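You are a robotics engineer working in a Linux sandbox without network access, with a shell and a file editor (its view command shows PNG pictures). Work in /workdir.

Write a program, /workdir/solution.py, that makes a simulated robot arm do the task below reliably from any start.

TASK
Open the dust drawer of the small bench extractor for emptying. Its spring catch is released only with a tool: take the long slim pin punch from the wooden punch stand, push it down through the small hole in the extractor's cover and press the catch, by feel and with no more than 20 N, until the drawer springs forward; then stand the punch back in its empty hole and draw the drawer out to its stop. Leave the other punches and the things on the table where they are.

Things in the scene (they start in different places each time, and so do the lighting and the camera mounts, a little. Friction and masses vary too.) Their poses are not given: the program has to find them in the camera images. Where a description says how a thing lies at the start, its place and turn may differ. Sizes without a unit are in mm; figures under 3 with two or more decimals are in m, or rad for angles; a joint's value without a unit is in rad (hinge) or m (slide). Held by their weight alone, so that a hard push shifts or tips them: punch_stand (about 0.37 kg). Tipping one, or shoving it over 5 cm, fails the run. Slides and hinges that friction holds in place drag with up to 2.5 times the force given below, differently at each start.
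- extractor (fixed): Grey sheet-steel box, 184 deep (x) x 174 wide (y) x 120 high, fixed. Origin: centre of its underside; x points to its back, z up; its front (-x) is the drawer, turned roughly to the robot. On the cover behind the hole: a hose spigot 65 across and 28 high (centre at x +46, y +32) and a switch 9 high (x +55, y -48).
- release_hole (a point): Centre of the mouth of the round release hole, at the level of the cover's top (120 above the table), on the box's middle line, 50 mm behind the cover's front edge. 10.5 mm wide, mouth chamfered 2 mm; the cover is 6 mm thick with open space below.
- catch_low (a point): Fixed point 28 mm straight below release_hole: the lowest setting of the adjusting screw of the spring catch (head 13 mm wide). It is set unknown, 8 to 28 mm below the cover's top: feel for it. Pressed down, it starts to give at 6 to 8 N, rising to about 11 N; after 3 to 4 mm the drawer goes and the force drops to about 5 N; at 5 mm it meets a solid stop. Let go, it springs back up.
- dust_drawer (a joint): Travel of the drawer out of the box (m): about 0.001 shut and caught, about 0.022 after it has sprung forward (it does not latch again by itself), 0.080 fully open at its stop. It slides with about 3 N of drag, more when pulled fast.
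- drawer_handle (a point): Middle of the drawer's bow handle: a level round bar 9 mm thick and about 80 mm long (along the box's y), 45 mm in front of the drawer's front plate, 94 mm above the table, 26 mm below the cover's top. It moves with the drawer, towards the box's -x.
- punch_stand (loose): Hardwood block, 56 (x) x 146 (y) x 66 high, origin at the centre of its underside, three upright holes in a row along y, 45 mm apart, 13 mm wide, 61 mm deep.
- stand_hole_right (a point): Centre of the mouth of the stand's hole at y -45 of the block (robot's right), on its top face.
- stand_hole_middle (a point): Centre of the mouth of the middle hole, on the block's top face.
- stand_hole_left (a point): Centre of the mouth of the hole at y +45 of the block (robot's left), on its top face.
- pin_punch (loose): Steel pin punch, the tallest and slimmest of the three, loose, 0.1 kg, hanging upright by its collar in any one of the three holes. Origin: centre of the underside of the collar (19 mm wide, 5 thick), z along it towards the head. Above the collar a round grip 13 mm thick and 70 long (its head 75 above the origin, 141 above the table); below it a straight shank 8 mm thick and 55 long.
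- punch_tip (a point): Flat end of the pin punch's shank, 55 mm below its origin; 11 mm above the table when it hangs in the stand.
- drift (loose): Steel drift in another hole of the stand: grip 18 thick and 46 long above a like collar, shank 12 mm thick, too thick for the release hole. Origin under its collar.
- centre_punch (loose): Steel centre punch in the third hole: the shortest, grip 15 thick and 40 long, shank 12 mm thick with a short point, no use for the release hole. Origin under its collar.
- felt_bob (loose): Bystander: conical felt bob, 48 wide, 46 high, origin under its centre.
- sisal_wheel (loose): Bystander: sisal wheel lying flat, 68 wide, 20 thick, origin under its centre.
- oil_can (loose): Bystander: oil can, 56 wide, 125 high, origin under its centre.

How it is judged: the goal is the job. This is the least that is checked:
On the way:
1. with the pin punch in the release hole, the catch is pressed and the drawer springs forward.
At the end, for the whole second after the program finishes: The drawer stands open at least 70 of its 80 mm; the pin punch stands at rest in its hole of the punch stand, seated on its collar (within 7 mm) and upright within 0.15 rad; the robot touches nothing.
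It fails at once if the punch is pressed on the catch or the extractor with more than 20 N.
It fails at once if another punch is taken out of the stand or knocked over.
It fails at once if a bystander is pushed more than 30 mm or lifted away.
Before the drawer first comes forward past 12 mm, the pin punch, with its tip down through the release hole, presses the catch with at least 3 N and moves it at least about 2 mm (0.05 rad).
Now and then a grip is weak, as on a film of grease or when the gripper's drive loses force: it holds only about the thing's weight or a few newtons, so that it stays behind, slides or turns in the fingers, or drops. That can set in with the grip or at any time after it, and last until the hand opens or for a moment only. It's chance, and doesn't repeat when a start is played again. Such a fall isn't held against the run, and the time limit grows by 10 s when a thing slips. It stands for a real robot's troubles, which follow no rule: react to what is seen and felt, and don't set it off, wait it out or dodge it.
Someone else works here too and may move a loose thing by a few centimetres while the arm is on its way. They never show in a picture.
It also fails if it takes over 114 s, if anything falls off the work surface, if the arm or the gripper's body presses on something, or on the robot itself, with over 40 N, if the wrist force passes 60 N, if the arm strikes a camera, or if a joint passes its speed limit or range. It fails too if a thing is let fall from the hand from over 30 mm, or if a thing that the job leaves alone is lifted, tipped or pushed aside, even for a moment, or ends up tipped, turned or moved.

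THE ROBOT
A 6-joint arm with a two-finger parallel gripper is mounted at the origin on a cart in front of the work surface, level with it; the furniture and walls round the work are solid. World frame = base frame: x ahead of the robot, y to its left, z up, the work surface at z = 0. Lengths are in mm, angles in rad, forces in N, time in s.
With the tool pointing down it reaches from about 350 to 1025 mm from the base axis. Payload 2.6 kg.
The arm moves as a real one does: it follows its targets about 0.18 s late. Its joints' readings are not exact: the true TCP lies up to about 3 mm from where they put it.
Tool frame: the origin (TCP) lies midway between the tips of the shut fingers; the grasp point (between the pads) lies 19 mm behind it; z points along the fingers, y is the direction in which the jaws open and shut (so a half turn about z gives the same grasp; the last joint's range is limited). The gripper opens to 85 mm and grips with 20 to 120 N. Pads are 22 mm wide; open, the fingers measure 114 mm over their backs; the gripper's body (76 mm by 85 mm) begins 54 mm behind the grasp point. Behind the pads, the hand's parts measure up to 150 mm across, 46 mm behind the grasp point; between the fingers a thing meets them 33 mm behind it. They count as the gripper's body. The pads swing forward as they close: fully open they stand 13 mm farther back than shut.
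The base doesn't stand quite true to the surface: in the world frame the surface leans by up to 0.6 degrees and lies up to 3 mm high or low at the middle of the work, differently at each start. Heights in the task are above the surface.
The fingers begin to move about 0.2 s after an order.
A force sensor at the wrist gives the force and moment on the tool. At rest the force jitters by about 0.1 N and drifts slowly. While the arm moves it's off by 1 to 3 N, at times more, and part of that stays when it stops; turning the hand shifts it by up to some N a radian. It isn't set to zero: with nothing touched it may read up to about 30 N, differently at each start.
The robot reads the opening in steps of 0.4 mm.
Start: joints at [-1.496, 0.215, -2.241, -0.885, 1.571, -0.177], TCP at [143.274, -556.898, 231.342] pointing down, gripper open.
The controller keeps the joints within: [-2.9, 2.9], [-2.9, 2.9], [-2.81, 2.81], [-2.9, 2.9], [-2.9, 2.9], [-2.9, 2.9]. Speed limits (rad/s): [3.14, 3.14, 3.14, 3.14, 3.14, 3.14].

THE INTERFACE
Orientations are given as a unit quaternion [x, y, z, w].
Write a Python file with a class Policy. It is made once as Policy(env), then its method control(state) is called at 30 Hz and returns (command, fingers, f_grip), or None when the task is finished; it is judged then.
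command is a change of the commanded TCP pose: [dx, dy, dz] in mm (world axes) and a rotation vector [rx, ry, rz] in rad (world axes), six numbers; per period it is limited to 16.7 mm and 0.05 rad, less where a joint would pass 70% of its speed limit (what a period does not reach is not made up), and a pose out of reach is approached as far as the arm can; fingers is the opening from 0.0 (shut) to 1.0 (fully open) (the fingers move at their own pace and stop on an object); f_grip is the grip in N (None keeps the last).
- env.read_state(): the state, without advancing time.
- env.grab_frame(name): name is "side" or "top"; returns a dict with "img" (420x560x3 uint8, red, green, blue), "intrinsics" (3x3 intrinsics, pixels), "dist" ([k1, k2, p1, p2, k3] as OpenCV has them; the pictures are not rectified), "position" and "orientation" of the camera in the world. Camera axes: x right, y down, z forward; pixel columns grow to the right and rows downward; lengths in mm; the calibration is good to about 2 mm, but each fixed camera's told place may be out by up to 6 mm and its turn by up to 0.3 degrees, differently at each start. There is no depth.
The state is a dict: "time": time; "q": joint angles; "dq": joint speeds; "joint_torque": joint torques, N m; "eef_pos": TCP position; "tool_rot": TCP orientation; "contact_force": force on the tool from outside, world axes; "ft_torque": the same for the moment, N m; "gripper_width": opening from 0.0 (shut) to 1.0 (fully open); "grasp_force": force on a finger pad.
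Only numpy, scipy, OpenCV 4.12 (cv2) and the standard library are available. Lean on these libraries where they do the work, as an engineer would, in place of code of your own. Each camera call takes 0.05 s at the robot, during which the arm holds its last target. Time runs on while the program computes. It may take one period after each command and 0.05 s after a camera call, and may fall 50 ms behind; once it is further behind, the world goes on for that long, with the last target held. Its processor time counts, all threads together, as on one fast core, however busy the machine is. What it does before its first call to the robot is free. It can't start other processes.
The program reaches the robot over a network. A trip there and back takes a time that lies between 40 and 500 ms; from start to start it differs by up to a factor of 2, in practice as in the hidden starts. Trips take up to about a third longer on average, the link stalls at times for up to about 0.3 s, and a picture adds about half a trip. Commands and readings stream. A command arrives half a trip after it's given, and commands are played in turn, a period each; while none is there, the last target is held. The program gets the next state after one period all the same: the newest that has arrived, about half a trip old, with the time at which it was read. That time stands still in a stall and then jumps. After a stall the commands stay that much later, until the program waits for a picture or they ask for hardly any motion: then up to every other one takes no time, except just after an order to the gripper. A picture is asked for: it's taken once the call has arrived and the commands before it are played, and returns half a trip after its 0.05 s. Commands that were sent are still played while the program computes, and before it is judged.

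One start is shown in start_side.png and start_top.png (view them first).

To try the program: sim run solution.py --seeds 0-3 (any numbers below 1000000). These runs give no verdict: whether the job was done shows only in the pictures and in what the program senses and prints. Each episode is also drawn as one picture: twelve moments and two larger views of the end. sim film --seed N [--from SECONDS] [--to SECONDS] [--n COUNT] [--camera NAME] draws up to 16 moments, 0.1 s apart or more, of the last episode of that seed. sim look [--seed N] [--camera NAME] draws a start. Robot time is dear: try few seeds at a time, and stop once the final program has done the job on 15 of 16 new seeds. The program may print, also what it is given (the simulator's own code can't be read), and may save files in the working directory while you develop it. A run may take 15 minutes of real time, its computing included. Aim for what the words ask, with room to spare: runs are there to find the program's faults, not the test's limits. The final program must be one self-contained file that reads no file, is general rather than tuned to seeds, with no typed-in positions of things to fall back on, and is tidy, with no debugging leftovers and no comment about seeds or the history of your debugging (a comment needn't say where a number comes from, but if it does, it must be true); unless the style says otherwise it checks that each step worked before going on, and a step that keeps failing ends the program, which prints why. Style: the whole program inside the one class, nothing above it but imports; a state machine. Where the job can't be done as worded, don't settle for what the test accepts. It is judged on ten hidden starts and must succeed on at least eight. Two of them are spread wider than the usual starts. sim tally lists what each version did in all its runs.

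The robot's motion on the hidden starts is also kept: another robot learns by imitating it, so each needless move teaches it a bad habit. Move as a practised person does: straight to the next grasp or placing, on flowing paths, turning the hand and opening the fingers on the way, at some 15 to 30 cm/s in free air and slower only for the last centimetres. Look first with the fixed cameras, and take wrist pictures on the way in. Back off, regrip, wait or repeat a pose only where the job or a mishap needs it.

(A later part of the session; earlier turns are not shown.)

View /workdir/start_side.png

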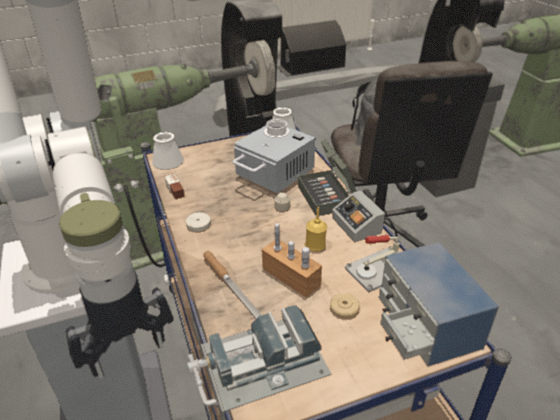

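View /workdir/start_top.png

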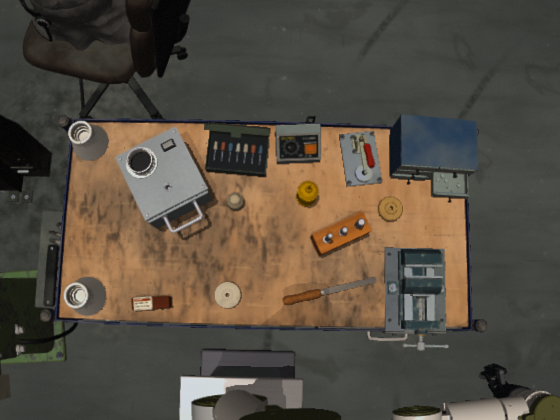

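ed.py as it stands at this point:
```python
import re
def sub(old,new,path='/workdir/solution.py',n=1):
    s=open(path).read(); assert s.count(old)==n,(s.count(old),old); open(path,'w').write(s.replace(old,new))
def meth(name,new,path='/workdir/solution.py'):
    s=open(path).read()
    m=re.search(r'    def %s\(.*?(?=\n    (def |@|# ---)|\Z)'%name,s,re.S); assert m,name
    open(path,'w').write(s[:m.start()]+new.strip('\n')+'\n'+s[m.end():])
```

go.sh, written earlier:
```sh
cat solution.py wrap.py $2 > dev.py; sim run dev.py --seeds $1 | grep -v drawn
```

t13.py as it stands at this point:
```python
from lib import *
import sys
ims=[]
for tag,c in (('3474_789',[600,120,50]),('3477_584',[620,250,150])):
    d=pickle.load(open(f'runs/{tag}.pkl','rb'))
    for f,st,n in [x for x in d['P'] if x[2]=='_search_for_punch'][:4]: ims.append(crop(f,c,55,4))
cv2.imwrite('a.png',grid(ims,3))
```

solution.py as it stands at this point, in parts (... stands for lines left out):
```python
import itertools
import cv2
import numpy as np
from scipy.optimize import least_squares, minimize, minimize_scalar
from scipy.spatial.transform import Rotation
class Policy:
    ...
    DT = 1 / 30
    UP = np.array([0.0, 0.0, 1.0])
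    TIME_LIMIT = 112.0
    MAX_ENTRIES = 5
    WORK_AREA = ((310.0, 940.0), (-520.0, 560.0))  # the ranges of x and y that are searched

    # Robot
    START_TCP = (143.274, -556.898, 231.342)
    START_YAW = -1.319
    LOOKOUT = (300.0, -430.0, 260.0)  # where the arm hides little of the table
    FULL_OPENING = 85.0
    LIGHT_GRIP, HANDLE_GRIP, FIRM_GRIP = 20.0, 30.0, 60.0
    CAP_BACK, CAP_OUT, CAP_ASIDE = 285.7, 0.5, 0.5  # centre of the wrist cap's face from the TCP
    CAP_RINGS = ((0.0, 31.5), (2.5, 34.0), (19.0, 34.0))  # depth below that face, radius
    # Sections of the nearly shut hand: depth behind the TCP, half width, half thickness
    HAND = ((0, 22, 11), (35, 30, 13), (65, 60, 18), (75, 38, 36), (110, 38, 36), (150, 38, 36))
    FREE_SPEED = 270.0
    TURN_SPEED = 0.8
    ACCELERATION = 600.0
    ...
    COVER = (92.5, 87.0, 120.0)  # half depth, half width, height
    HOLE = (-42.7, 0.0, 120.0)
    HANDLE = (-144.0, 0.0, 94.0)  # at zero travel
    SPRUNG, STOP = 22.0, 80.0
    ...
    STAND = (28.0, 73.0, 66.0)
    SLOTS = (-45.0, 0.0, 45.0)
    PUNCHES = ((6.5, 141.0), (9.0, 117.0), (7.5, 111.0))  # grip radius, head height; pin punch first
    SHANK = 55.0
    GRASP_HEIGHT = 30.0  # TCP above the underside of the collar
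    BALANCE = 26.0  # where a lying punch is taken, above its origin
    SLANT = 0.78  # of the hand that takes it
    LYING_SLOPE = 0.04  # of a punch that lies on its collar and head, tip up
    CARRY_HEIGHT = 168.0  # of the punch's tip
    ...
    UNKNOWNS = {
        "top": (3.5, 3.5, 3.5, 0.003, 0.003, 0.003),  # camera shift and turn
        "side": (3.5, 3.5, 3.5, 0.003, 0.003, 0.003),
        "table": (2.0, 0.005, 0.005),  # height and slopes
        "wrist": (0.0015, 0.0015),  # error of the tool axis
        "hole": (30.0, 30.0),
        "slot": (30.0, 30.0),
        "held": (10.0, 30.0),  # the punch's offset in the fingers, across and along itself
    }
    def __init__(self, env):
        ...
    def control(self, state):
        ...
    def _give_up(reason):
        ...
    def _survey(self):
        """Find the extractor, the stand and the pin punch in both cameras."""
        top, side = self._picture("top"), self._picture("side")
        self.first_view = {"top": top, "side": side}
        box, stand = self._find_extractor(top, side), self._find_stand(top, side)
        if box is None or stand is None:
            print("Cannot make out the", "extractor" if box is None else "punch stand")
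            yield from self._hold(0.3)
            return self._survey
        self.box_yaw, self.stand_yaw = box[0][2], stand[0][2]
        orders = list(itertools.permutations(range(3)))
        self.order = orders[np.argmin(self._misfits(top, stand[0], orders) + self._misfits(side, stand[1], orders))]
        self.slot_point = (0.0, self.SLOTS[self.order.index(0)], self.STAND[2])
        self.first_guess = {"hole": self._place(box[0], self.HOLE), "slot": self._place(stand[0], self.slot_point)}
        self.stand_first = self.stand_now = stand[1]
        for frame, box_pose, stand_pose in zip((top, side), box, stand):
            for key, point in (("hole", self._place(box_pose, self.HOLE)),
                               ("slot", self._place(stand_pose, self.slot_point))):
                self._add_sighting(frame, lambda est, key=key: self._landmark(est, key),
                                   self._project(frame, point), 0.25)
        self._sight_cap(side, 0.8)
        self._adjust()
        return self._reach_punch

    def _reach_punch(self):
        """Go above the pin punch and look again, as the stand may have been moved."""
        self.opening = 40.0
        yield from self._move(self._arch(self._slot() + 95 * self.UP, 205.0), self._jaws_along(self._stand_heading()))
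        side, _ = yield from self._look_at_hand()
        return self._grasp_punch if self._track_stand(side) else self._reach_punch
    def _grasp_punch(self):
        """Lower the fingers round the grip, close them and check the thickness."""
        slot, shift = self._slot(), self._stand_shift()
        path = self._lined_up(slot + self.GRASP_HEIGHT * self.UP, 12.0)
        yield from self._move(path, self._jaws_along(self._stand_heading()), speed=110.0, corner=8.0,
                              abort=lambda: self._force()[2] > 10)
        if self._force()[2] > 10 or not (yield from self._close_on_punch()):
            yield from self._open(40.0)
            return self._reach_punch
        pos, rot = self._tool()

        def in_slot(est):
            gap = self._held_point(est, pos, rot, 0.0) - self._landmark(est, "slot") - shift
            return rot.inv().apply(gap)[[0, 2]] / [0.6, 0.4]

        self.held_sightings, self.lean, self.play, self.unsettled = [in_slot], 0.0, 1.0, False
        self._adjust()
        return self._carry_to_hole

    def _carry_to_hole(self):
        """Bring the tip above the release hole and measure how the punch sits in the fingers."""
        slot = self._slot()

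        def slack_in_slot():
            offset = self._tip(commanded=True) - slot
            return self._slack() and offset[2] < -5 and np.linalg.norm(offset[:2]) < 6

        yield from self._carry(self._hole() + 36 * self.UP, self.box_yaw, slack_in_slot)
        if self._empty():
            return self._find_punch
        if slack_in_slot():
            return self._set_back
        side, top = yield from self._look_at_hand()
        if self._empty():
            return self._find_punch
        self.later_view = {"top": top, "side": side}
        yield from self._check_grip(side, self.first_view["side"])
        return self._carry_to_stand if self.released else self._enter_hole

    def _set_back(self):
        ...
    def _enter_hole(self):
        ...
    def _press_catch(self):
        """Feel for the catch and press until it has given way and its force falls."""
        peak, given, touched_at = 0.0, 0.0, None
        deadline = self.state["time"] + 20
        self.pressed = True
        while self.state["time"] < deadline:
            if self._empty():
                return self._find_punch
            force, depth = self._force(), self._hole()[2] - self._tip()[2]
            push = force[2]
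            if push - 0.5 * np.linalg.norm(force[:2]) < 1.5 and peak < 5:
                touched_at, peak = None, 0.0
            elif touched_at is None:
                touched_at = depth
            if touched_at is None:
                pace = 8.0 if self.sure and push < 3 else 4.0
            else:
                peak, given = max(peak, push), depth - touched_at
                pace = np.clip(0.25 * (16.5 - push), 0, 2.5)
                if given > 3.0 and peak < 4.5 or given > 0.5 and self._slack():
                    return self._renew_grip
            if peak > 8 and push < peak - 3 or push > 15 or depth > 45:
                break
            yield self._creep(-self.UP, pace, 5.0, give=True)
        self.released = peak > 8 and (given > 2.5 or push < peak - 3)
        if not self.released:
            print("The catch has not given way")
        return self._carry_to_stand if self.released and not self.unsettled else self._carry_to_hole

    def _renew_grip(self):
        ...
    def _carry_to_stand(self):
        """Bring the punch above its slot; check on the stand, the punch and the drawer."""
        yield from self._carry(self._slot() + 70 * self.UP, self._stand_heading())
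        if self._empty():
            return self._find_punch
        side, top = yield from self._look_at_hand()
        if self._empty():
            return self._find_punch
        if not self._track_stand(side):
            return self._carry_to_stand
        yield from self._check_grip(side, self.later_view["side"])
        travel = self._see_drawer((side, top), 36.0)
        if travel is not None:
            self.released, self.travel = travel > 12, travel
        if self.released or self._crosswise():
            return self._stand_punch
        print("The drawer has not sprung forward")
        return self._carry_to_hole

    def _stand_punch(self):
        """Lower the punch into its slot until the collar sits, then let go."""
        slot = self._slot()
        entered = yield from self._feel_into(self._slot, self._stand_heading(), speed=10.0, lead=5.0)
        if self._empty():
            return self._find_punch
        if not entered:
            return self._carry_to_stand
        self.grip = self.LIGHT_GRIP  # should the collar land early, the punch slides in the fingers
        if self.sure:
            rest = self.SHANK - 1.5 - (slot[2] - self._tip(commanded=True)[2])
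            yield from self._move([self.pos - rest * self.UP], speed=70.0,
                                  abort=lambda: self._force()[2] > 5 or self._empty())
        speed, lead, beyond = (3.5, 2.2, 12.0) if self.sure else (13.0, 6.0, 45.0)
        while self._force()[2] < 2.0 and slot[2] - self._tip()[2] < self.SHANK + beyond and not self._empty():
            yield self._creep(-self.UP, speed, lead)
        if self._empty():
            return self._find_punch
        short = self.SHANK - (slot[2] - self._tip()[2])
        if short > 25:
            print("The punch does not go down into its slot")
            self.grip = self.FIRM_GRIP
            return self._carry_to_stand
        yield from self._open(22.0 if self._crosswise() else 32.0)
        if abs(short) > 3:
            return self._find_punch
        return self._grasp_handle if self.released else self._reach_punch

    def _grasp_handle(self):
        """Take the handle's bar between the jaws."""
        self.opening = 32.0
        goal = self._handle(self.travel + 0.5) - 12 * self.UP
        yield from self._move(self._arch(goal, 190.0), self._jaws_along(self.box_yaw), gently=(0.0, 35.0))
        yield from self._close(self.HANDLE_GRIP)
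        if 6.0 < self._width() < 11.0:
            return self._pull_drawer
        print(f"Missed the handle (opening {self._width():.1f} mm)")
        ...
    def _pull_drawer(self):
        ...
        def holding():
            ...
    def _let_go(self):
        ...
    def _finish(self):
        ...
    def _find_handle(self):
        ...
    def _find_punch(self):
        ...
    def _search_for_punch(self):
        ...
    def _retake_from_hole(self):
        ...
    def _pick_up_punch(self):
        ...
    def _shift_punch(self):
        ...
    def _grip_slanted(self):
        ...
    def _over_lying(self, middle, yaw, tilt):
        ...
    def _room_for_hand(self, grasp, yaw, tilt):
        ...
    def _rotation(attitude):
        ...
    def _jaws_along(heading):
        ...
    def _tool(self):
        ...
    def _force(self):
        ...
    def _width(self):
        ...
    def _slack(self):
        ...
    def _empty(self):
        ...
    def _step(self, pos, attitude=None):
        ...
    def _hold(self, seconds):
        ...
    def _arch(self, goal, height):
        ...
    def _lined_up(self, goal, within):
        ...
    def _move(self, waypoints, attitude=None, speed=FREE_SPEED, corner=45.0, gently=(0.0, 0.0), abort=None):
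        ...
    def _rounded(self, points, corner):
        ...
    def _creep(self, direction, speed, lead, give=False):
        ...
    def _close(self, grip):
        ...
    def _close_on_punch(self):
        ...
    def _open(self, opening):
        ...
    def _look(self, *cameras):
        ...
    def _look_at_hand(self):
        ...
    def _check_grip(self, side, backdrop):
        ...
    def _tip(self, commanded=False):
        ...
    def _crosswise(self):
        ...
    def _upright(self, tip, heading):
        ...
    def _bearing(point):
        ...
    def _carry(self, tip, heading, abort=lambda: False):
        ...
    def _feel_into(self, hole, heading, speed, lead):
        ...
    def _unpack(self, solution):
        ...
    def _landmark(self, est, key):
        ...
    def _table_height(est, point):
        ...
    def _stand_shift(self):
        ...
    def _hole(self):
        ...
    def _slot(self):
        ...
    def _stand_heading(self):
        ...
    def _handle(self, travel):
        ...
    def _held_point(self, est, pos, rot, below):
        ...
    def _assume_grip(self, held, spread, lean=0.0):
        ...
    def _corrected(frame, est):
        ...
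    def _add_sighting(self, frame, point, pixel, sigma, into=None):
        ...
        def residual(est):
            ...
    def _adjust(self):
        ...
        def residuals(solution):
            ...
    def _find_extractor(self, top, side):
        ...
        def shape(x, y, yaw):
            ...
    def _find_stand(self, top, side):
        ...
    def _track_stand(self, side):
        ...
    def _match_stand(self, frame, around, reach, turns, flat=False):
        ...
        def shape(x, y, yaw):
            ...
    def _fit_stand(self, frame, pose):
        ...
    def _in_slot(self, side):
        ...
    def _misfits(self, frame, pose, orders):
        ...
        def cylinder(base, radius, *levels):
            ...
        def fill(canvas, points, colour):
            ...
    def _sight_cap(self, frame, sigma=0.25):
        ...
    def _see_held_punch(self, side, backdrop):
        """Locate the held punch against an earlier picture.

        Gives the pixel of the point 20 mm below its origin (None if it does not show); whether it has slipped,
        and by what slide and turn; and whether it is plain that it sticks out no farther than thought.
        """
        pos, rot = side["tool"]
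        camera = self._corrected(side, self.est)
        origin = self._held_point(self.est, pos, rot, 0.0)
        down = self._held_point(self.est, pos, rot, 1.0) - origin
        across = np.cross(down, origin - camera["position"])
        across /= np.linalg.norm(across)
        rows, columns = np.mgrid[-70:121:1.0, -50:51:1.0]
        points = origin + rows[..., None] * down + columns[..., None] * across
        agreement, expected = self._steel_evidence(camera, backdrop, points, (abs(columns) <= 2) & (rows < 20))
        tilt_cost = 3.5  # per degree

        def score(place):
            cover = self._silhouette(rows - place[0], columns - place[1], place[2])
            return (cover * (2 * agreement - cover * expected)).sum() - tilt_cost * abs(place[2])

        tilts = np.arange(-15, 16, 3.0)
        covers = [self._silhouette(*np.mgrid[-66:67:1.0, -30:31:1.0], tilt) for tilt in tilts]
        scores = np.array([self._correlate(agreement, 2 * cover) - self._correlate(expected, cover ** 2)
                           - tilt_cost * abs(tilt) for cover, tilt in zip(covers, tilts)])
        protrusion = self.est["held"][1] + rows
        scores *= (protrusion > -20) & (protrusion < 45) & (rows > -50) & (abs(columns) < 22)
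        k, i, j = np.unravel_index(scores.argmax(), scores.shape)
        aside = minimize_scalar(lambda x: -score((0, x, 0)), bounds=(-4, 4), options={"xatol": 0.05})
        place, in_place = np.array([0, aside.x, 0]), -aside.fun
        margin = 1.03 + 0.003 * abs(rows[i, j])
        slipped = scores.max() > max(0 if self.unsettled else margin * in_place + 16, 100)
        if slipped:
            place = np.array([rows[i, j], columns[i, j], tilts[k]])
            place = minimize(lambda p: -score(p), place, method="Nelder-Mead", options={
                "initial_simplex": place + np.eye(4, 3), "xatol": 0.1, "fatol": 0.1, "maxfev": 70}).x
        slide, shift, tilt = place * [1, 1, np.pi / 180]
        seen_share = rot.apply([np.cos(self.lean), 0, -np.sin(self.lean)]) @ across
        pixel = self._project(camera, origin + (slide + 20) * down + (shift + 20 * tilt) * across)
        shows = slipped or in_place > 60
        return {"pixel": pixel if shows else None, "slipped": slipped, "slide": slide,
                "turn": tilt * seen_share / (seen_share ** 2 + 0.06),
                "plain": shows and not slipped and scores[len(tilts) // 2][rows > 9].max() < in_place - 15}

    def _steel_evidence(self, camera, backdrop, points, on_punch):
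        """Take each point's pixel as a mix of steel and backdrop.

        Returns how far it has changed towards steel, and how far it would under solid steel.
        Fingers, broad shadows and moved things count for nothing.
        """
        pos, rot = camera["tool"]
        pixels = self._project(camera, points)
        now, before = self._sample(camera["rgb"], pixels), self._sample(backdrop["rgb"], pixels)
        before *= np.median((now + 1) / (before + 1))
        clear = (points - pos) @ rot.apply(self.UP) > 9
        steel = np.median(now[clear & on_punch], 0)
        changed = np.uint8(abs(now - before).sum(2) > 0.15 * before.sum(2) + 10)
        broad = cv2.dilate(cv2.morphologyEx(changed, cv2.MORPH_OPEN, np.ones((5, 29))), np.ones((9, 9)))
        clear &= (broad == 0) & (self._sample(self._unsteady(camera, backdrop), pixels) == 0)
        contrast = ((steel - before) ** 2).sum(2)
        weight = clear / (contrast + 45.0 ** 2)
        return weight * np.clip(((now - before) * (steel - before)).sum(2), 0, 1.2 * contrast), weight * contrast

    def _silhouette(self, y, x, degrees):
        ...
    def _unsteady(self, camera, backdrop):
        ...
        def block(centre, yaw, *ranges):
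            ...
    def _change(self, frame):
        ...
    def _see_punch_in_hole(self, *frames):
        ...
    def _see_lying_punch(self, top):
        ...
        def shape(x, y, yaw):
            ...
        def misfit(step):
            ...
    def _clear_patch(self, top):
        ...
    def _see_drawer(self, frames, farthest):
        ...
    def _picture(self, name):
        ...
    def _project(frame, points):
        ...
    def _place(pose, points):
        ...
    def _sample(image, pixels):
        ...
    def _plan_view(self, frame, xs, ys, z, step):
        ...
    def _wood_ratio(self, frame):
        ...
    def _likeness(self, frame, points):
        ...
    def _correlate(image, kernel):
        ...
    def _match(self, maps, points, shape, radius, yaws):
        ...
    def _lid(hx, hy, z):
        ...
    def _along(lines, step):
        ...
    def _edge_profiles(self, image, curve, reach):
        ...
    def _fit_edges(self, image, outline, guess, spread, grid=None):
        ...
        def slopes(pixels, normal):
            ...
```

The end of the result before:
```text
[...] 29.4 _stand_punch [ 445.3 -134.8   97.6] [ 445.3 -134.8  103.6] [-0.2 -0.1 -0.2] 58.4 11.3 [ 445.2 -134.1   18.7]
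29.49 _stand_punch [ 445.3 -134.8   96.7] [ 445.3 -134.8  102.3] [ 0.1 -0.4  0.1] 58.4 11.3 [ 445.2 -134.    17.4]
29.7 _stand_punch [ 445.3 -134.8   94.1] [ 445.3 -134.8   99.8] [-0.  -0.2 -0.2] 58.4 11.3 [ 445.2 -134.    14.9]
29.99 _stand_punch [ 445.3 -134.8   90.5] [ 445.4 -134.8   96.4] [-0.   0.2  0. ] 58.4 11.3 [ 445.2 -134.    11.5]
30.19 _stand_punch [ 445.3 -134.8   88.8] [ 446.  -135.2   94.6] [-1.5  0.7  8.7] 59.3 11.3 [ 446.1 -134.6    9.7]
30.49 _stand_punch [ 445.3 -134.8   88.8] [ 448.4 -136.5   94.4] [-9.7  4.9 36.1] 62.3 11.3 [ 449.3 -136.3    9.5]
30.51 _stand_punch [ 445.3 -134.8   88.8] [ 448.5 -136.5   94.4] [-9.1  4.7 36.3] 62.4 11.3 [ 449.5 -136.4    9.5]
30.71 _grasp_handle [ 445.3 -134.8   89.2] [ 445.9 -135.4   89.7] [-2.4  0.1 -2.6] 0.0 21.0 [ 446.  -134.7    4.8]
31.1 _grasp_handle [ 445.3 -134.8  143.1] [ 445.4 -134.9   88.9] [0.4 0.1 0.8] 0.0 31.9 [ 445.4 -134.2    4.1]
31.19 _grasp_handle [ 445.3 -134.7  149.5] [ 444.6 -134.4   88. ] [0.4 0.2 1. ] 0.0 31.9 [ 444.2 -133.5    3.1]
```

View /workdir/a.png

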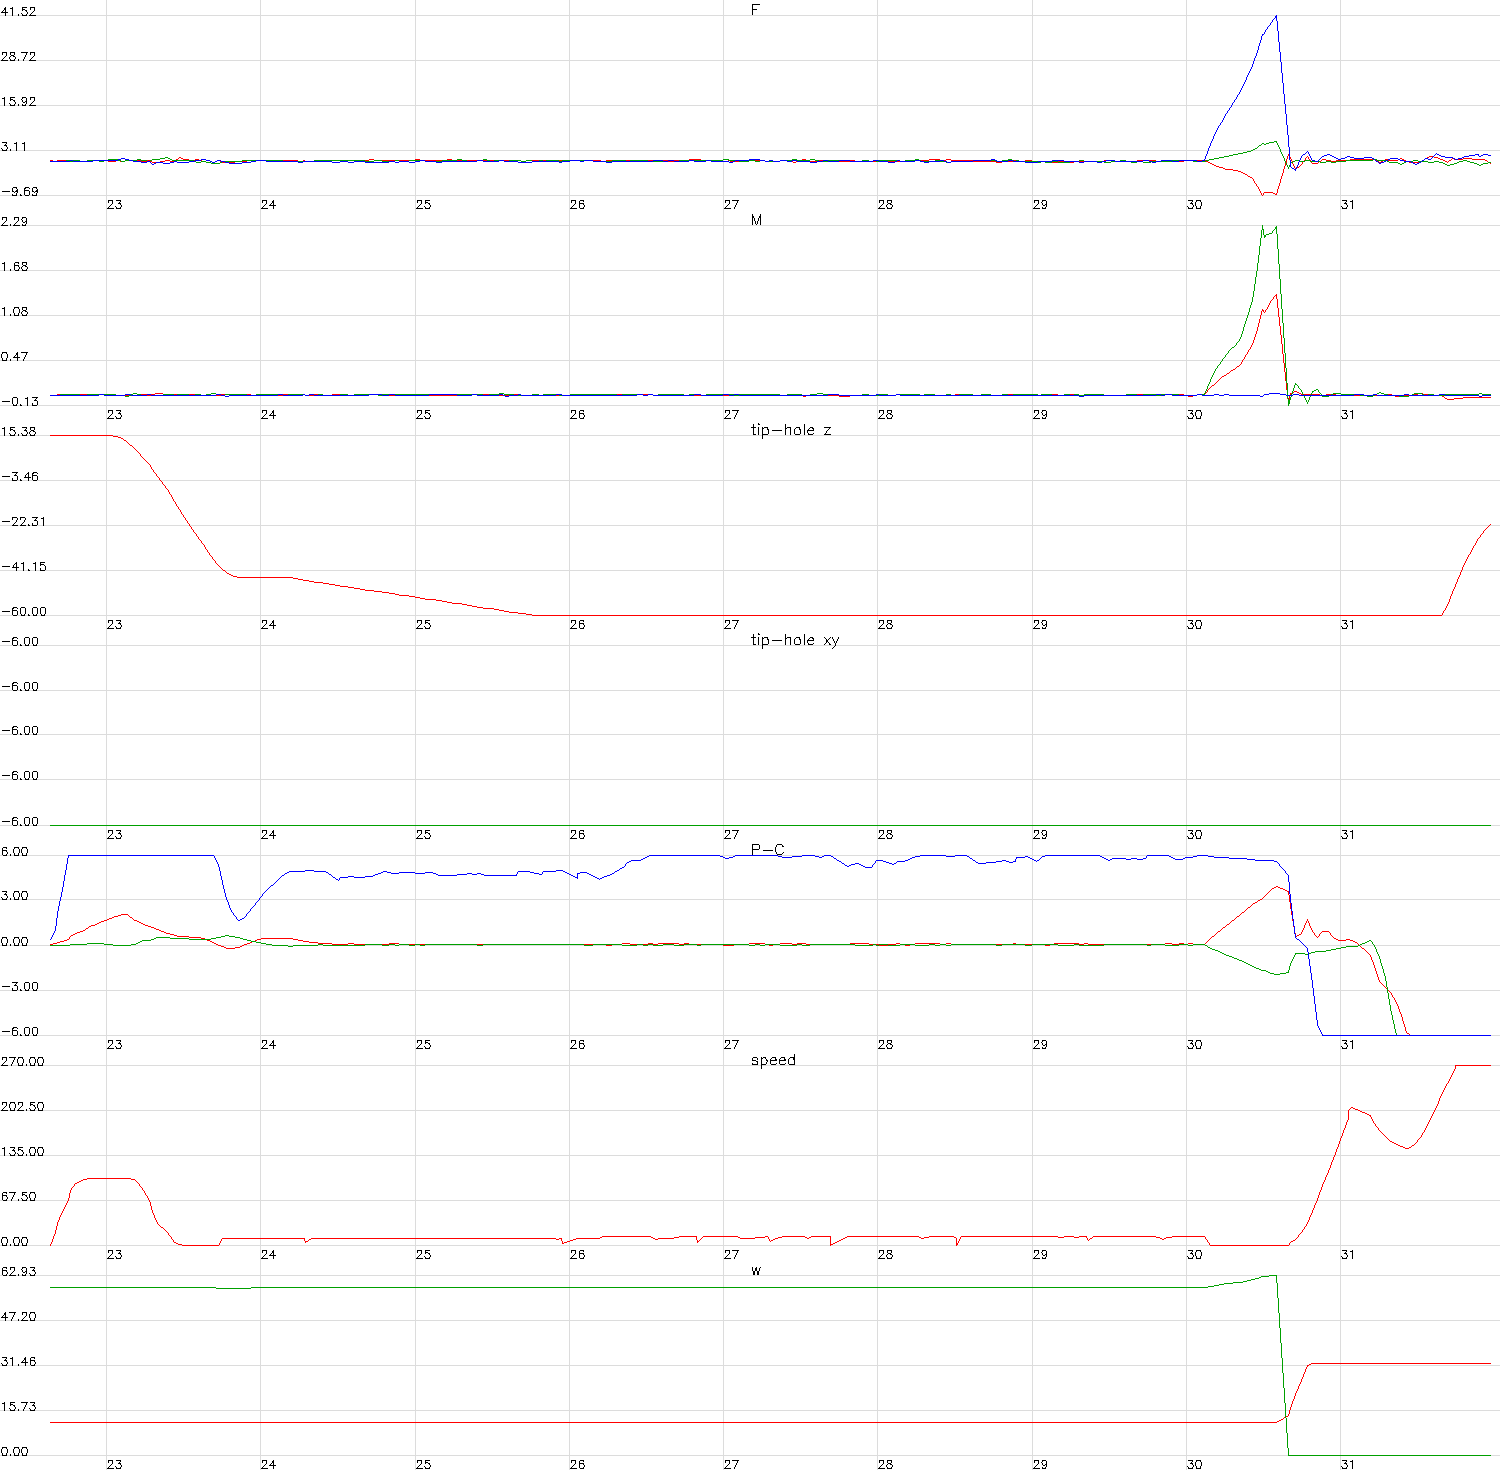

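```bash
cd /workdir && ls -t runs | head -30; cat lib.py | head -40; cat > rp.py <<'EOF'
"""replay recorded pictures through the estimator"""
import pickle,sys,numpy as np,cv2
from solution import Policy
class Env:
    def __init__(s,P): s.P=list(P); s.i=0
    def grab_frame(s,n):
        f,st,_=s.P[s.i]; s.i+=1; assert f['name']==n; s.st=st; return {k:v for k,v in f.items()}
    def read_state(s): return s.st
def run(g):
    try:
        while True: next(g)
    except StopIteration as e: return e.value
def replay(tag,hook):
    d=pickle.load(open(f'runs/{tag}.pkl','rb')); P=d['P']; e=Env(P); p=Policy(e); p.state=P[0][1]
    run(p._survey())
    while e.i<len(P):
        name=P[e.i][2]
        if name not in('_reach_punch','_carry_to_hole','_carry_to_stand') or e.i+1>=len(P) or P[e.i+1][0]['name']!='top': break
        side,top=run(p._look_at_hand())
        if name=='_reach_punch':
            p._track_stand(side)
            st=[l[0] for l in d['L'] if l[3]=='_carry_to_hole'][0]; p.state=st
            pos,rot=p._tool(); shift=p._stand_shift()
            p.held_sightings=[lambda est,pos=pos,rot=rot: rot.inv().apply(p._held_point(est,pos,rot,0.0)-p._landmark(est,'slot')-shift)[[0,2]]/[0.6,0.4]]; p._adjust()
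        elif name=='_carry_to_hole':
            p.later_view={'top':top,'side':side}; hook(p,side,p.first_view['side'],'hole'); p.pressed=True
        else:
            p._track_stand(side); hook(p,side,p.later_view['side'],'stand'); break
if __name__=='__main__':
    tiles=[]
    def hook(p,side,back,where):
        if where!='stand': return
        pos,rot=side['tool']; cam=p._corrected(side,p.est); o=p._held_point(p.est,pos,rot,0.); dn=p._held_point(p.est,pos,rot,1.)-o
        ac=np.cross(dn,o-cam['position']); ac/=np.linalg.norm(ac)
        r,c=np.mgrid[-70:121:1.,-50:51:1.]; pts=o+r[...,None]*dn+c[...,None]*ac
        a,ex=p._steel_evidence(cam,back,pts,(abs(c)<=2)&(r<20)); px=p._project(cam,pts)
        ims=[p._sample(side['rgb'],px),p._sample(back['rgb'],px),np.dstack([a*255]*3),np.dstack([ex*255]*3)]
        t=cv2.resize(np.hstack(ims).clip(0,255).astype(np.uint8)[...,::-1].copy(),None,fx=1.3,fy=1.3)
        s=p._see_held_punch(side,back); cv2.putText(t,f"{tag} {s['plain']} {s['slipped']} {s['slide']:.0f}",(3,14),0,0.5,(0,255,255),1); tiles.append(t)
    for tag in sys.argv[1:]:
        try: replay(tag,hook)
        except Exception as x: print(tag,repr(x))
    while len(tiles)%3: tiles.append(0*tiles[0])
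    cv2.imwrite('a.png',np.vstack([np.hstack(tiles[i:i+3]) for i in range(0,len(tiles),3)]))
EOF
python3 rp.py $(ls -t runs | head -18 | sed 's/.pkl//')
```

View /workdir/a.png

```text
3305_839.pkl
3512_423.pkl
3265_741.pkl
3123_720.pkl
3291_568.pkl
3471_606.pkl
3229_568.pkl
3518_668.pkl
3614_756.pkl
3251_547.pkl
3248_587.pkl
3366_575.pkl
3367_735.pkl
3474_789.pkl
3477_584.pkl
3333_501.pkl
3298_699.pkl
3632_555.pkl
3404_681.pkl
3644_554.pkl
3534_532.pkl
import numpy as np, cv2, pickle
from scipy.spatial.transform import Rotation as R
def load(k): return pickle.load(open(f'data/s{k:03d}.pkl','rb'))
def proj(f,P):
    P=np.asarray(P,float); c=(P-f['position'])@R.from_quat(f['orientation']).as_matrix()
    xy=c[...,:2]/c[...,2:]; r2=(xy**2).sum(-1,keepdims=True)
    K=f['intrinsics']; return xy*(1+f['dist'][0]*r2)*K[0,0]+K[:2,2]
def crop(f,P,h,sc):
    u,v=proj(f,P).round().astype(int)
    im=cv2.copyMakeBorder(f['img'],100,100,100,100,0)[v+100-h:v+100+h,u+100-h:u+100+h]
    return cv2.resize(im,None,fx=sc,fy=sc,interpolation=cv2.INTER_CUBIC)[...,::-1]
def grid(ims,n):
    while len(ims)%n: ims.append(ims[0]*0)
    return np.vstack([np.hstack(ims[i:i+n]) for i in range(0,len(ims),n)])
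def back(f,uv,z):
    xy=cv2.undistortPoints(np.array(uv,float).reshape(-1,1,2),f['intrinsics'],f['dist']).reshape(-1,2)
    d=np.c_[xy,np.ones(len(xy))]@R.from_quat(f['orientation']).as_matrix().T
    return f['position']+d*((z-f['position'][2])/d[:,2:])
def plot(series,W=1500,H=260):
    out=[]
    for name,t,ys in series:
        ys=np.array(ys,float).reshape(len(t),-1); im=np.full((H,W,3),255,np.uint8); lo,hi=ys.min(),ys.max()+1e-6; t=np.array(t)
        for v in np.linspace(lo,hi,5):
            y=int(H-15-(v-lo)/(hi-lo)*(H-30)); cv2.line(im,(0,y),(W,y),(220,)*3); cv2.putText(im,f'{v:.2f}',(0,y),0,.4,(0,0,0))
        for v in range(int(t[0])+1,int(t[-1])+1,max(1,int((t[-1]-t[0])/30))):
            x=int(50+(v-t[0])/(t[-1]-t[0])*(W-60)); cv2.line(im,(x,0),(x,H),(220,)*3); cv2.putText(im,str(v),(x,H-2),0,.4,(0,0,0))
        for y,c in zip(ys.T,[(0,0,255),(0,160,0),(255,0,0),(0,0,0)]):
            cv2.polylines(im,[np.c_[50+(t-t[0])/(t[-1]-t[0])*(W-60),H-15-(y-lo)/(hi-lo)*(H-30)].astype(np.int32)],False,c)
        cv2.putText(im,name,(W//2,14),0,.5,(0,0,0)); out.append(im)
    return np.vstack(out)
```

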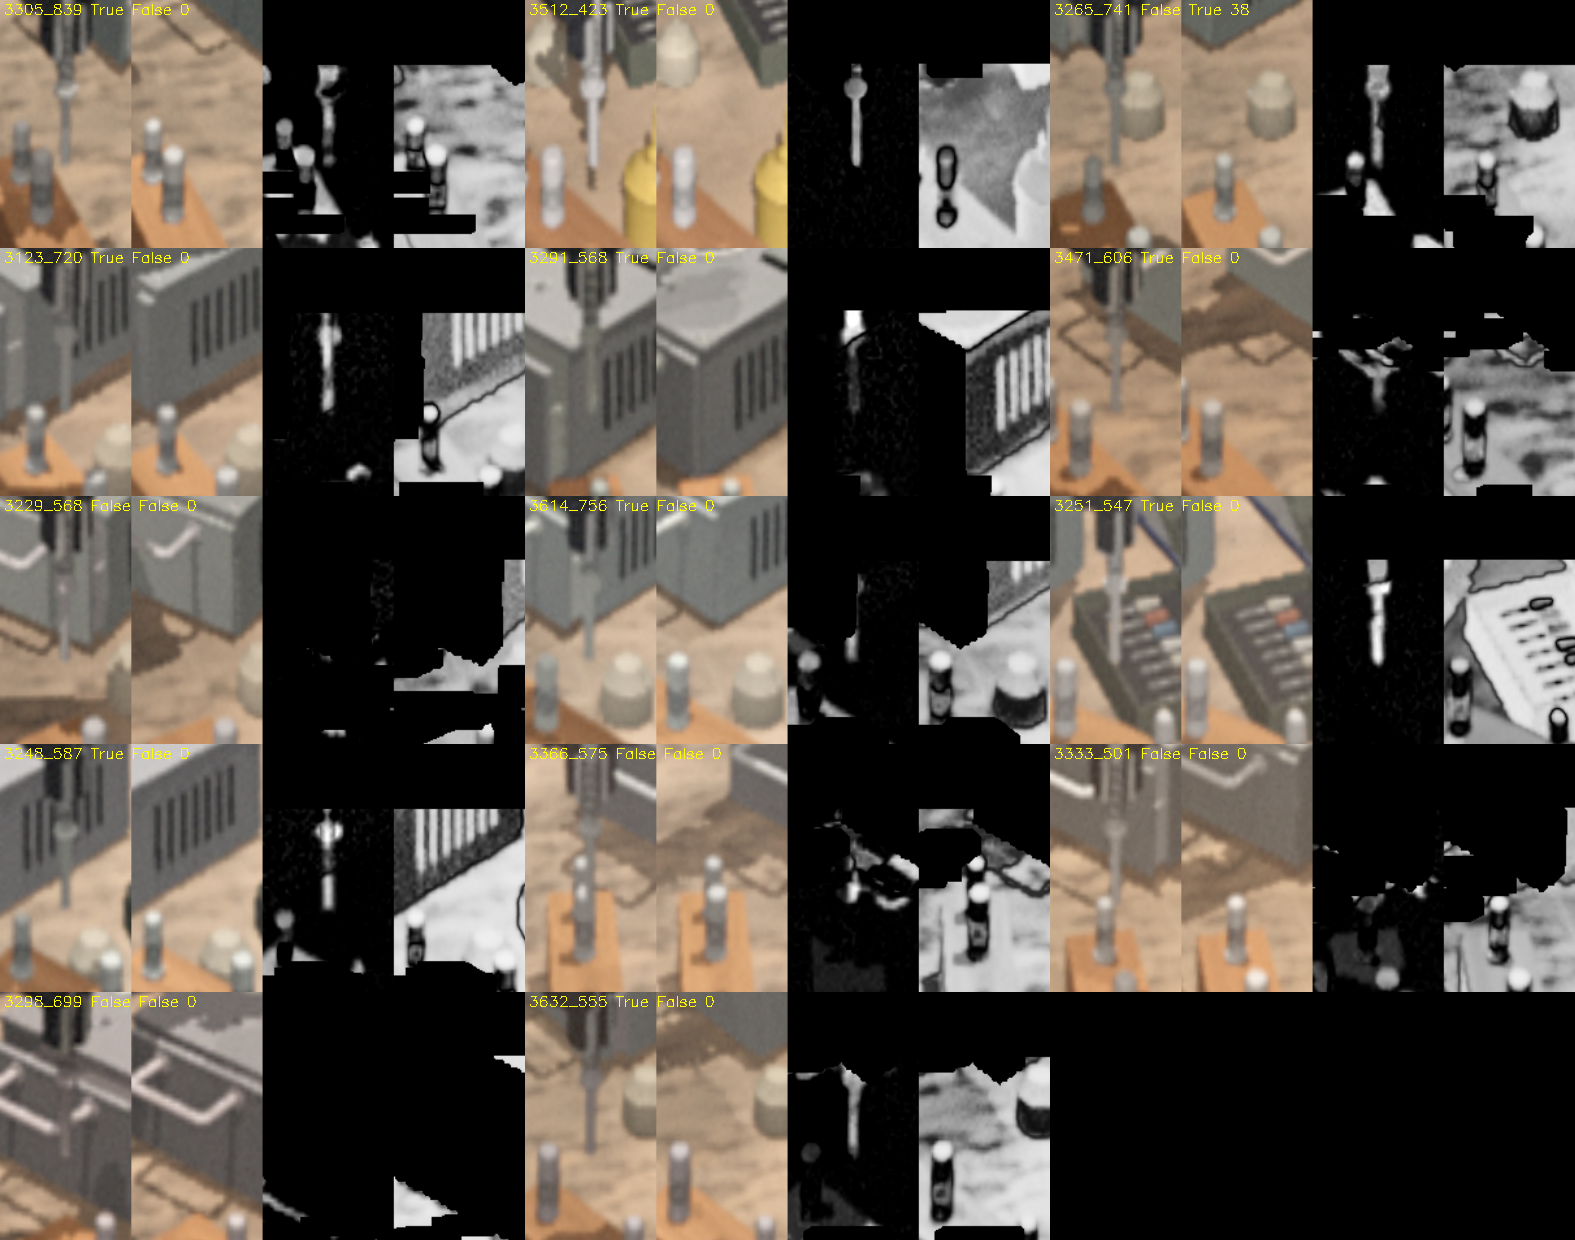

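```bash
cd /workdir && cat > e.py <<'EOF'
from ed import *
meth('_stand_punch','''
    def _stand_punch(self):
        """Lower the punch into its slot until the collar sits, then let go.

        Unless it is known how far the punch sticks out, the whole way down is felt.
        """
        slot, speed, lead = self._slot(), 11.0, 5.0
        entered = yield from self._feel_into(self._slot, self._stand_heading(), speed, lead)
        if self._empty():
            return self._find_punch
        if not entered:
            return self._carry_to_stand

        def to_go(commanded=False):
            return self.SHANK - (slot[2] - self._tip(commanded)[2])

        if self.sure:
            yield from self._move([self.pos - (to_go(commanded=True) - 1.5) * self.UP], speed=70.0,
                                  abort=lambda: self._force()[2] > 5 or self._empty())
        while self._force()[2] < 2.0 and to_go() > (-12 if self.sure else -45) and not self._empty():
            yield self._creep(-self.UP, *((speed, lead) if to_go(commanded=True) > 2 else (3.5, 2.2)))
        if self._empty():
            return self._find_punch
        short = to_go()
        if short > 25:
            print("The punch does not go down into its slot")
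            return self._carry_to_stand
        yield from self._open(22.0 if self._crosswise() else 32.0)
        if abs(short) > 3:
            return self._find_punch
        return self._grasp_handle if self.released else self._reach_punch
''')
sub("    LIGHT_GRIP, HANDLE_GRIP, FIRM_GRIP = 20.0, 30.0, 60.0\n","    PUNCH_GRIP, HANDLE_GRIP = 60.0, 30.0\n")
sub("FIRM_GRIP","PUNCH_GRIP",n=2)
EOF
python3 e.py; cat > rp2.py <<'EOF'
import sys,numpy as np,os
import rp,solution
src=open('solution.py').read().replace("        if slipped:\n","        self.note=(in_place,scores.max(),rows[i,j])\n        if slipped:\n")
var=sys.argv[1]
if var!='0': src=src.replace("        contrast = ((steel - before)","        clear &= now[..., 2] > %s * np.minimum(before[..., 2], steel[2])\n        contrast = ((steel - before)"%var)
ns={}; exec(src,ns); rp.Policy=ns['Policy']
tot=[]
def hook(p,side,back,where):
    out=[]
    for d in (0,-6,-12,-25,6):
        keep=p.est['held'].copy(); p.est['held']=keep+[0,d]; G=p.GRASP_HEIGHT
        # make the true punch appear slid by -d without moving the protrusion limits
        p.est['held']=keep; p.GRASP_HEIGHT=G+d
        s=p._see_held_punch(side,back); p.GRASP_HEIGHT=G
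        out.append(f"{'P' if s['plain'] else '-'}{'S' if s['slipped'] else '-'}{s['slide']:4.0f}"+(f" ({p.note[0]:.0f},{p.note[1]:.0f}@{p.note[2]:.0f})" if d==0 else ''))
    print(tag,where.ljust(5),' | '.join(out))
for tag in [t[:-4] for t in sorted(os.listdir('runs'))]:
    try: rp.replay(tag,hook)
    except Exception as x: print(tag,repr(x))
EOF
python3 rp2.py 0 > o0.txt; python3 rp2.py 0.72 > o1.txt; paste -d'\n' o0.txt o1.txt
```

```text
3123_720 hole  P-   0 (457,459@-2) | --   0 | -S  10 | -S  23 | -S  -8
3123_720 hole  P-   0 (457,459@-2) | --   0 | -S  10 | -S  23 | -S  -8
3123_720 stand P-   0 (342,342@-1) | --   0 | -S  11 | -S  24 | -S  -7
3123_720 stand P-   0 (342,342@-1) | --   0 | -S  11 | -S  24 | -S  -7
3229_568 hole  P-   0 (288,290@2) | --   0 | -S  15 | -S  28 | --   0
3229_568 hole  P-   0 (288,290@2) | --   0 | -S  15 | -S  28 | --   0
3229_568 stand --   0 (-2,2@-3) | --   0 | --   0 | --   0 | --   0
3229_568 stand --   0 (-2,2@-3) | --   0 | --   0 | --   0 | --   0
3248_587 hole  P-   0 (531,531@0) | -S   6 | -S  12 | -S  25 | P-   0
3248_587 hole  P-   0 (531,531@0) | -S   6 | -S  12 | -S  25 | P-   0
3248_587 stand P-   0 (308,308@-1) | -S   5 | -S  11 | -S  23 | -S  -7
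3248_587 stand P-   0 (308,308@-1) | -S   5 | -S  11 | -S  23 | -S  -7
3251_547 hole  P-   0 (503,503@-1) | --   0 | -S  11 | -S  24 | -S  -7
3251_547 hole  P-   0 (503,503@-1) | --   0 | -S  11 | -S  24 | -S  -7
3251_547 stand P-   0 (573,576@2) | -S   8 | -S  14 | -S  28 | P-   0
3251_547 stand P-   0 (573,576@2) | -S   8 | -S  14 | -S  28 | P-   0
3265_741 hole  P-   0 (484,483@0) | --   0 | -S  12 | -S  26 | P-   0
3265_741 hole  P-   0 (484,483@0) | --   0 | -S  12 | -S  26 | P-   0
3265_741 stand -S  38 (382,480@38) | -S  44 | -S  50 | -S  23 | -S  32
3265_741 stand P-   0 (382,379@0) | --   0 | -S  12 | -S  23 | P-   0
3291_568 hole  P-   0 (498,504@3) | -S   9 | -S  15 | -S  28 | P-   0
3291_568 hole  P-   0 (498,504@3) | -S   9 | -S  15 | -S  28 | P-   0
3291_568 stand P-   0 (348,347@0) | --   0 | -S  12 | --   0 | P-   0
3291_568 stand P-   0 (345,344@0) | --   0 | -S  12 | --   0 | P-   0
3298_699 hole  P-   0 (300,300@2) | --   0 | -S  14 | -S  28 | P-   0
3298_699 hole  P-   0 (297,298@2) | --   0 | -S  14 | -S  28 | P-   0
3298_699 stand --   0 (0,0@13) | --   0 | --   0 | --   0 | --   0
3298_699 stand --   0 (0,0@13) | --   0 | --   0 | --   0 | --   0
3305_839 hole  P-   0 (516,528@3) | -S   9 | -S  15 | -S  28 | P-   0
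3305_839 hole  P-   0 (516,528@3) | -S   9 | -S  15 | -S  28 | P-   0
3305_839 stand P-   0 (181,198@-7) | P-   0 | --   0 | --   0 | -S -13
3305_839 stand P-   0 (181,198@-7) | P-   0 | --   0 | --   0 | -S -13
3333_501 hole  P-   0 (409,409@1) | -S   7 | -S  13 | -S  26 | P-   0
3333_501 hole  P-   0 (409,409@1) | -S   7 | -S  13 | -S  26 | P-   0
3333_501 stand --   0 (16,17@-4) | --   0 | --   0 | --   0 | --   0
3333_501 stand --   0 (16,17@-4) | --   0 | --   0 | --   0 | --   0
3366_575 hole  P-   0 (296,296@0) | -S   5 | -S  11 | --   0 | P-   0
3366_575 hole  P-   0 (296,295@0) | -S   5 | -S  11 | --   0 | P-   0
3366_575 stand --   0 (155,160@-5) | --   0 | --   0 | -S  18 | --   0
3366_575 stand --   0 (155,160@-5) | --   0 | --   0 | -S  18 | --   0
3367_735 hole  P-   0 (481,480@-1) | -S   5 | -S  11 | -S  24 | -S  -7
3367_735 hole  P-   0 (481,480@-1) | -S   5 | -S  11 | -S  24 | -S  -7
3404_681 hole  P-   0 (442,444@1) | -S   7 | -S  13 | -S  27 | P-   0
3404_681 hole  P-   0 (442,444@1) | -S   7 | -S  13 | -S  27 | P-   0
3404_681 stand P-   0 (260,262@2) | -S   8 | -S  14 | -S  25 | P-   0
3404_681 stand P-   0 (260,262@2) | -S   8 | -S  14 | -S  25 | P-   0
3471_606 hole  P-   0 (369,367@0) | --   0 | -S  12 | -S  25 | P-   0
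3471_606 hole  P-   0 (369,367@0) | --   0 | -S  12 | -S  25 | P-   0
3471_606 stand P-   0 (178,177@0) | --   0 | --   0 | --   0 | P-   0
3471_606 stand P-   0 (171,170@0) | --   0 | --   0 | --   0 | P-   0
3477_584 hole  P-   0 (428,427@0) | --   0 | -S  12 | -S  25 | --   0
3477_584 hole  P-   0 (428,427@0) | --   0 | -S  12 | -S  25 | --   0
3512_423 hole  P-   0 (560,589@26) | --   0 | -S  11 | -S  52 | -S  21
3512_423 hole  P-   0 (558,583@27) | --   0 | -S  11 | -S  52 | -S  21
3512_423 stand P-   0 (293,293@0) | -S   6 | -S  12 | -S  26 | -S  -6
3512_423 stand P-   0 (295,294@0) | -S   6 | -S  12 | -S  25 | P-   0
3518_668 hole  --   0 (408,447@40) | --   0 | -S  11 | -S  24 | -S  34
3518_668 hole  --   0 (408,446@40) | --   0 | -S  11 | -S  24 | -S  34
3534_532 hole  P-   0 (471,473@-1) | --   0 | -S  11 | -S  24 | -S  -7
3534_532 hole  P-   0 (471,473@-1) | --   0 | -S  11 | -S  24 | -S  -7
3534_532 hole  P-   0 (459,462@-2) | P-   0 | -S  10 | -S  23 | -S  -8
3534_532 hole  P-   0 (459,462@-2) | P-   0 | -S  10 | -S  23 | -S  -8
3534_532 stand P-   0 (472,469@-1) | --   0 | -S  11 | -S  23 | P-   0
3534_532 stand P-   0 (472,469@-1) | --   0 | -S  11 | -S  23 | P-   0
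3614_756 hole  P-   0 (472,470@1) | --   0 | -S  13 | -S  26 | P-   0
3614_756 hole  P-   0 (472,470@1) | --   0 | -S  13 | -S  26 | P-   0
3614_756 stand P-   0 (66,67@-2) | --   0 | --   0 | --   0 | --   0
3614_756 stand P-   0 (66,67@-2) | --   0 | --   0 | --   0 | --   0
3632_555 hole  P-   0 (365,367@-2) | P-   0 | -S  10 | -S  23 | -S  -8
3632_555 hole  P-   0 (365,367@-2) | P-   0 | -S  10 | -S  23 | -S  -8
3632_555 stand P-   0 (239,246@-3) | P-   0 | --   0 | -S  19 | -S  -9
3632_555 stand P-   0 (239,246@-3) | P-   0 | --   0 | -S  19 | -S  -9
3644_554 hole  P-   0 (428,429@1) | -S   7 | -S  12 | -S  25 | P-   0
3644_554 hole  P-   0 (428,429@1) | -S   6 | -S  12 | -S  25 | P-   0
3644_554 stand P-   0 (370,372@-2) | --   0 | -S  10 | -S  21 | P-   0
3644_554 stand P-   0 (370,372@-2) | --   0 | -S  10 | -S  21 | P-   0
```

```bash
cd /workdir && cat > e.py <<'EOF'
from ed import *
sub("        contrast = ((steel - before)","        clear &= now[..., 2] > 0.72 * np.minimum(before[..., 2], steel[2])\n        contrast = ((steel - before)")
sub("Fingers, broad shadows and moved things count for nothing.","Fingers, broad or deep shadows and moved things count for nothing.")
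EOF
python3 e.py; sh go.sh 15; sh go.sh 21-22
```

```text
seed 15: ran (37.93 s, 0.16 s of it while the program computed)
  peaks (forces smoothed over 0.04 s; joint_speed as a share of its limit): {'wrist_N': 16.82, 'joint_speed': 0.3}
  printed:
    0.7 _reach_punch
       stand shift [0. 0. 0.] 0.0
    4.6 _grasp_punch
    6.3 _carry_to_hole
       held True [0.0, 509.64, 519.45, 3.0, -1.0, 0.0]
       rel change [-0.39  0.09 -0.03] [-0.5 -0.1] 0.0
    11.6 _enter_hole
    15.1 _press_catch
    18.1 _carry_to_stand
       stand shift [0. 0. 0.] 0.0
       held True [0.0, 174.37, 198.82, -11.0, 0.0, 0.0]
       rel change [0.12 0.   0.01] [-0.6 -0.2] 0.0
       drawer 21.0 88.6 felt 22.0
    22.4 _stand_punch
    27.6 _grasp_handle
    31.6 _pull_drawer
    34.8 _let_go
    36.0 _finish
    Done: the punch is back in its slot and the drawer is out at its stop
       res 2.4 11
       peak 17.4 {'_enter_hole': 1.8, '_press_catch': 12.3, '_stand_punch': 13.4, '_pull_drawer': 17.4}
       tag 3305_839
1 run
seed 21: ran (40.98 s, 0.27 s of it while the program computed)
  peaks (forces smoothed over 0.04 s; joint_speed as a share of its limit): {'wrist_N': 19.0, 'joint_speed': 0.21}
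  printed:
    0.9 _reach_punch
       stand shift [0. 0. 0.] 0.0
    5.3 _grasp_punch
    7.3 _carry_to_hole
       held True [0.0, 506.02, 507.73, 1.0, 1.0, 0.0]
       rel change [ 0.4  -0.09  0.02] [ 0.2 -0.4] 0.0
    12.4 _enter_hole
    16.5 _press_catch
    19.0 _carry_to_stand
       stand shift [0. 0. 0.] 0.0
       held True [0.0, 218.54, 240.32, -7.0, -1.0, 0.0]
       rel change [-0.53  0.08 -0.09] [-0.7 -0.5] 0.0
       drawer 21.0 97.6 felt 22.0
    23.5 _stand_punch
    29.5 _grasp_handle
    33.4 _pull_drawer
    37.7 _let_go
    39.1 _finish
    Done: the punch is back in its slot and the drawer is out at its stop
       res 2.4 11
       peak 19.1 {'_enter_hole': 1.5, '_press_catch': 11.3, '_stand_punch': 13.0, '_pull_drawer': 15.6}
       tag 3648_621
seed 22: ran (42.11 s, 0.17 s of it while the program computed)
  peaks (forces smoothed over 0.04 s; joint_speed as a share of its limit): {'wrist_N': 22.38, 'joint_speed': 0.3}
  printed:
    0.8 _reach_punch
       stand shift [0. 0. 0.] 0.0
    5.2 _grasp_punch
    7.1 _carry_to_hole
       held True [0.0, 392.67, 392.65, 0.0, -1.0, 0.0]
       rel change [-0.7   0.19 -0.06] [-0.4  0.1] 0.0
    11.8 _enter_hole
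    15.4 _press_catch
    18.4 _carry_to_stand
       stand shift [0. 0. 0.] 0.0
       held False [0.0, 47.72, 91.37, 20.0, 21.0, 3.0]
       rel change [0. 0. 0.] [-0.5  0.1] 0.0
       drawer 21.0 135.1 felt 22.0
    22.4 _stand_punch
    32.5 _grasp_handle
    35.9 _pull_drawer
    39.0 _let_go
    40.3 _finish
    Done: the punch is back in its slot and the drawer is out at its stop
       res 3.3 11
       peak 21.7 {'_enter_hole': 1.8, '_press_catch': 12.8, '_stand_punch': 15.7, '_pull_drawer': 14.7}
       tag 3613_613
2 run
```

```bash
cd /workdir && cat > e.py <<'EOF'
from ed import *
sub("        margin = 1.03 + 0.003 * abs(rows[i, j])\n","        margin = 1.03 + max(0.003 * rows[i, j], -0.012 * rows[i, j])  # a dull tip can mimic a shorter punch\n")
EOF
python3 e.py; python3 rp2.py 0 | grep -E "3305|3648|3613|3123|3632"; awk 'length>120' solution.py; python3 -m pyflakes solution.py 2>&1 | head; grep -n -i -E "seed|debug|todo|pickle|open\(.*['\"]" solution.py; sim run solution.py --seeds 100-103
```

```text
3123_720 hole  P-   0 (457,459@-2) | --   0 | -S  10 | -S  23 | P-   0
3123_720 stand P-   0 (342,342@-1) | --   0 | -S  11 | -S  24 | P-   0
3305_839 hole  P-   0 (510,519@3) | -S   9 | -S  15 | -S  28 | P-   0
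3305_839 stand P-   0 (174,198@-11) | P-   0 | --   0 | --   0 | -S -17
3613_613 hole  P-   0 (393,393@0) | -S   6 | -S  12 | -S  25 | P-   0
3613_613 stand --   0 (48,94@20) | --   0 | --   0 | --   0 | -S  14
3632_555 hole  P-   0 (365,367@-2) | P-   0 | -S  10 | -S  23 | P-   0
3632_555 stand P-   0 (239,246@-3) | P-   0 | --   0 | -S  19 | -S  -9
3648_621 hole  P-   0 (506,508@1) | -S   7 | -S  13 | -S  26 | P-   0
3648_621 stand P-   0 (207,233@-8) | P-   0 | --   0 | --   0 | -S -12
seed 100: ran (72.4 s, 0.62 s of it while the program computed)
  peaks (forces smoothed over 0.04 s; joint_speed as a share of its limit): {'wrist_N': 5.5, 'joint_speed': 0.26}
  printed:
    Cannot make out the extractor
    Cannot make out the extractor
    Cannot make out the extractor
    The catch has not given way
    The catch has not given way
    The catch has not given way
    The catch has not given way
    The catch has not given way
    Stopped: the step 'carry_to_hole' keeps failing
seed 101: ran (43.29 s, 0.19 s of it while the program computed)
  peaks (forces smoothed over 0.04 s; joint_speed as a share of its limit): {'wrist_N': 18.09, 'joint_speed': 0.2}
  printed:
    Done: the punch is back in its slot and the drawer is out at its stop
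seed 102: ran (35.91 s, 0.15 s of it while the program computed)
  peaks (forces smoothed over 0.04 s; joint_speed as a share of its limit): {'wrist_N': 18.22, 'joint_speed': 0.21}
  printed:
    Done: the punch is back in its slot and the drawer is out at its stop
seed 103: ran (38.63 s, 0.19 s of it while the program computed)
  peaks (forces smoothed over 0.04 s; joint_speed as a share of its limit): {'wrist_N': 20.1, 'joint_speed': 0.22}
  printed:
    The grip has gone slack
    Done: the punch is back in its slot and the drawer is out at its stop
seed 100 drawn, picture: /workdir/pics/film_62_100.png
seed 101 drawn, picture: /workdir/pics/film_62_101.png
seed 102 drawn, picture: /workdir/pics/film_62_102.png
seed 103 drawn, picture: /workdir/pics/film_62_103.png
4 run
```

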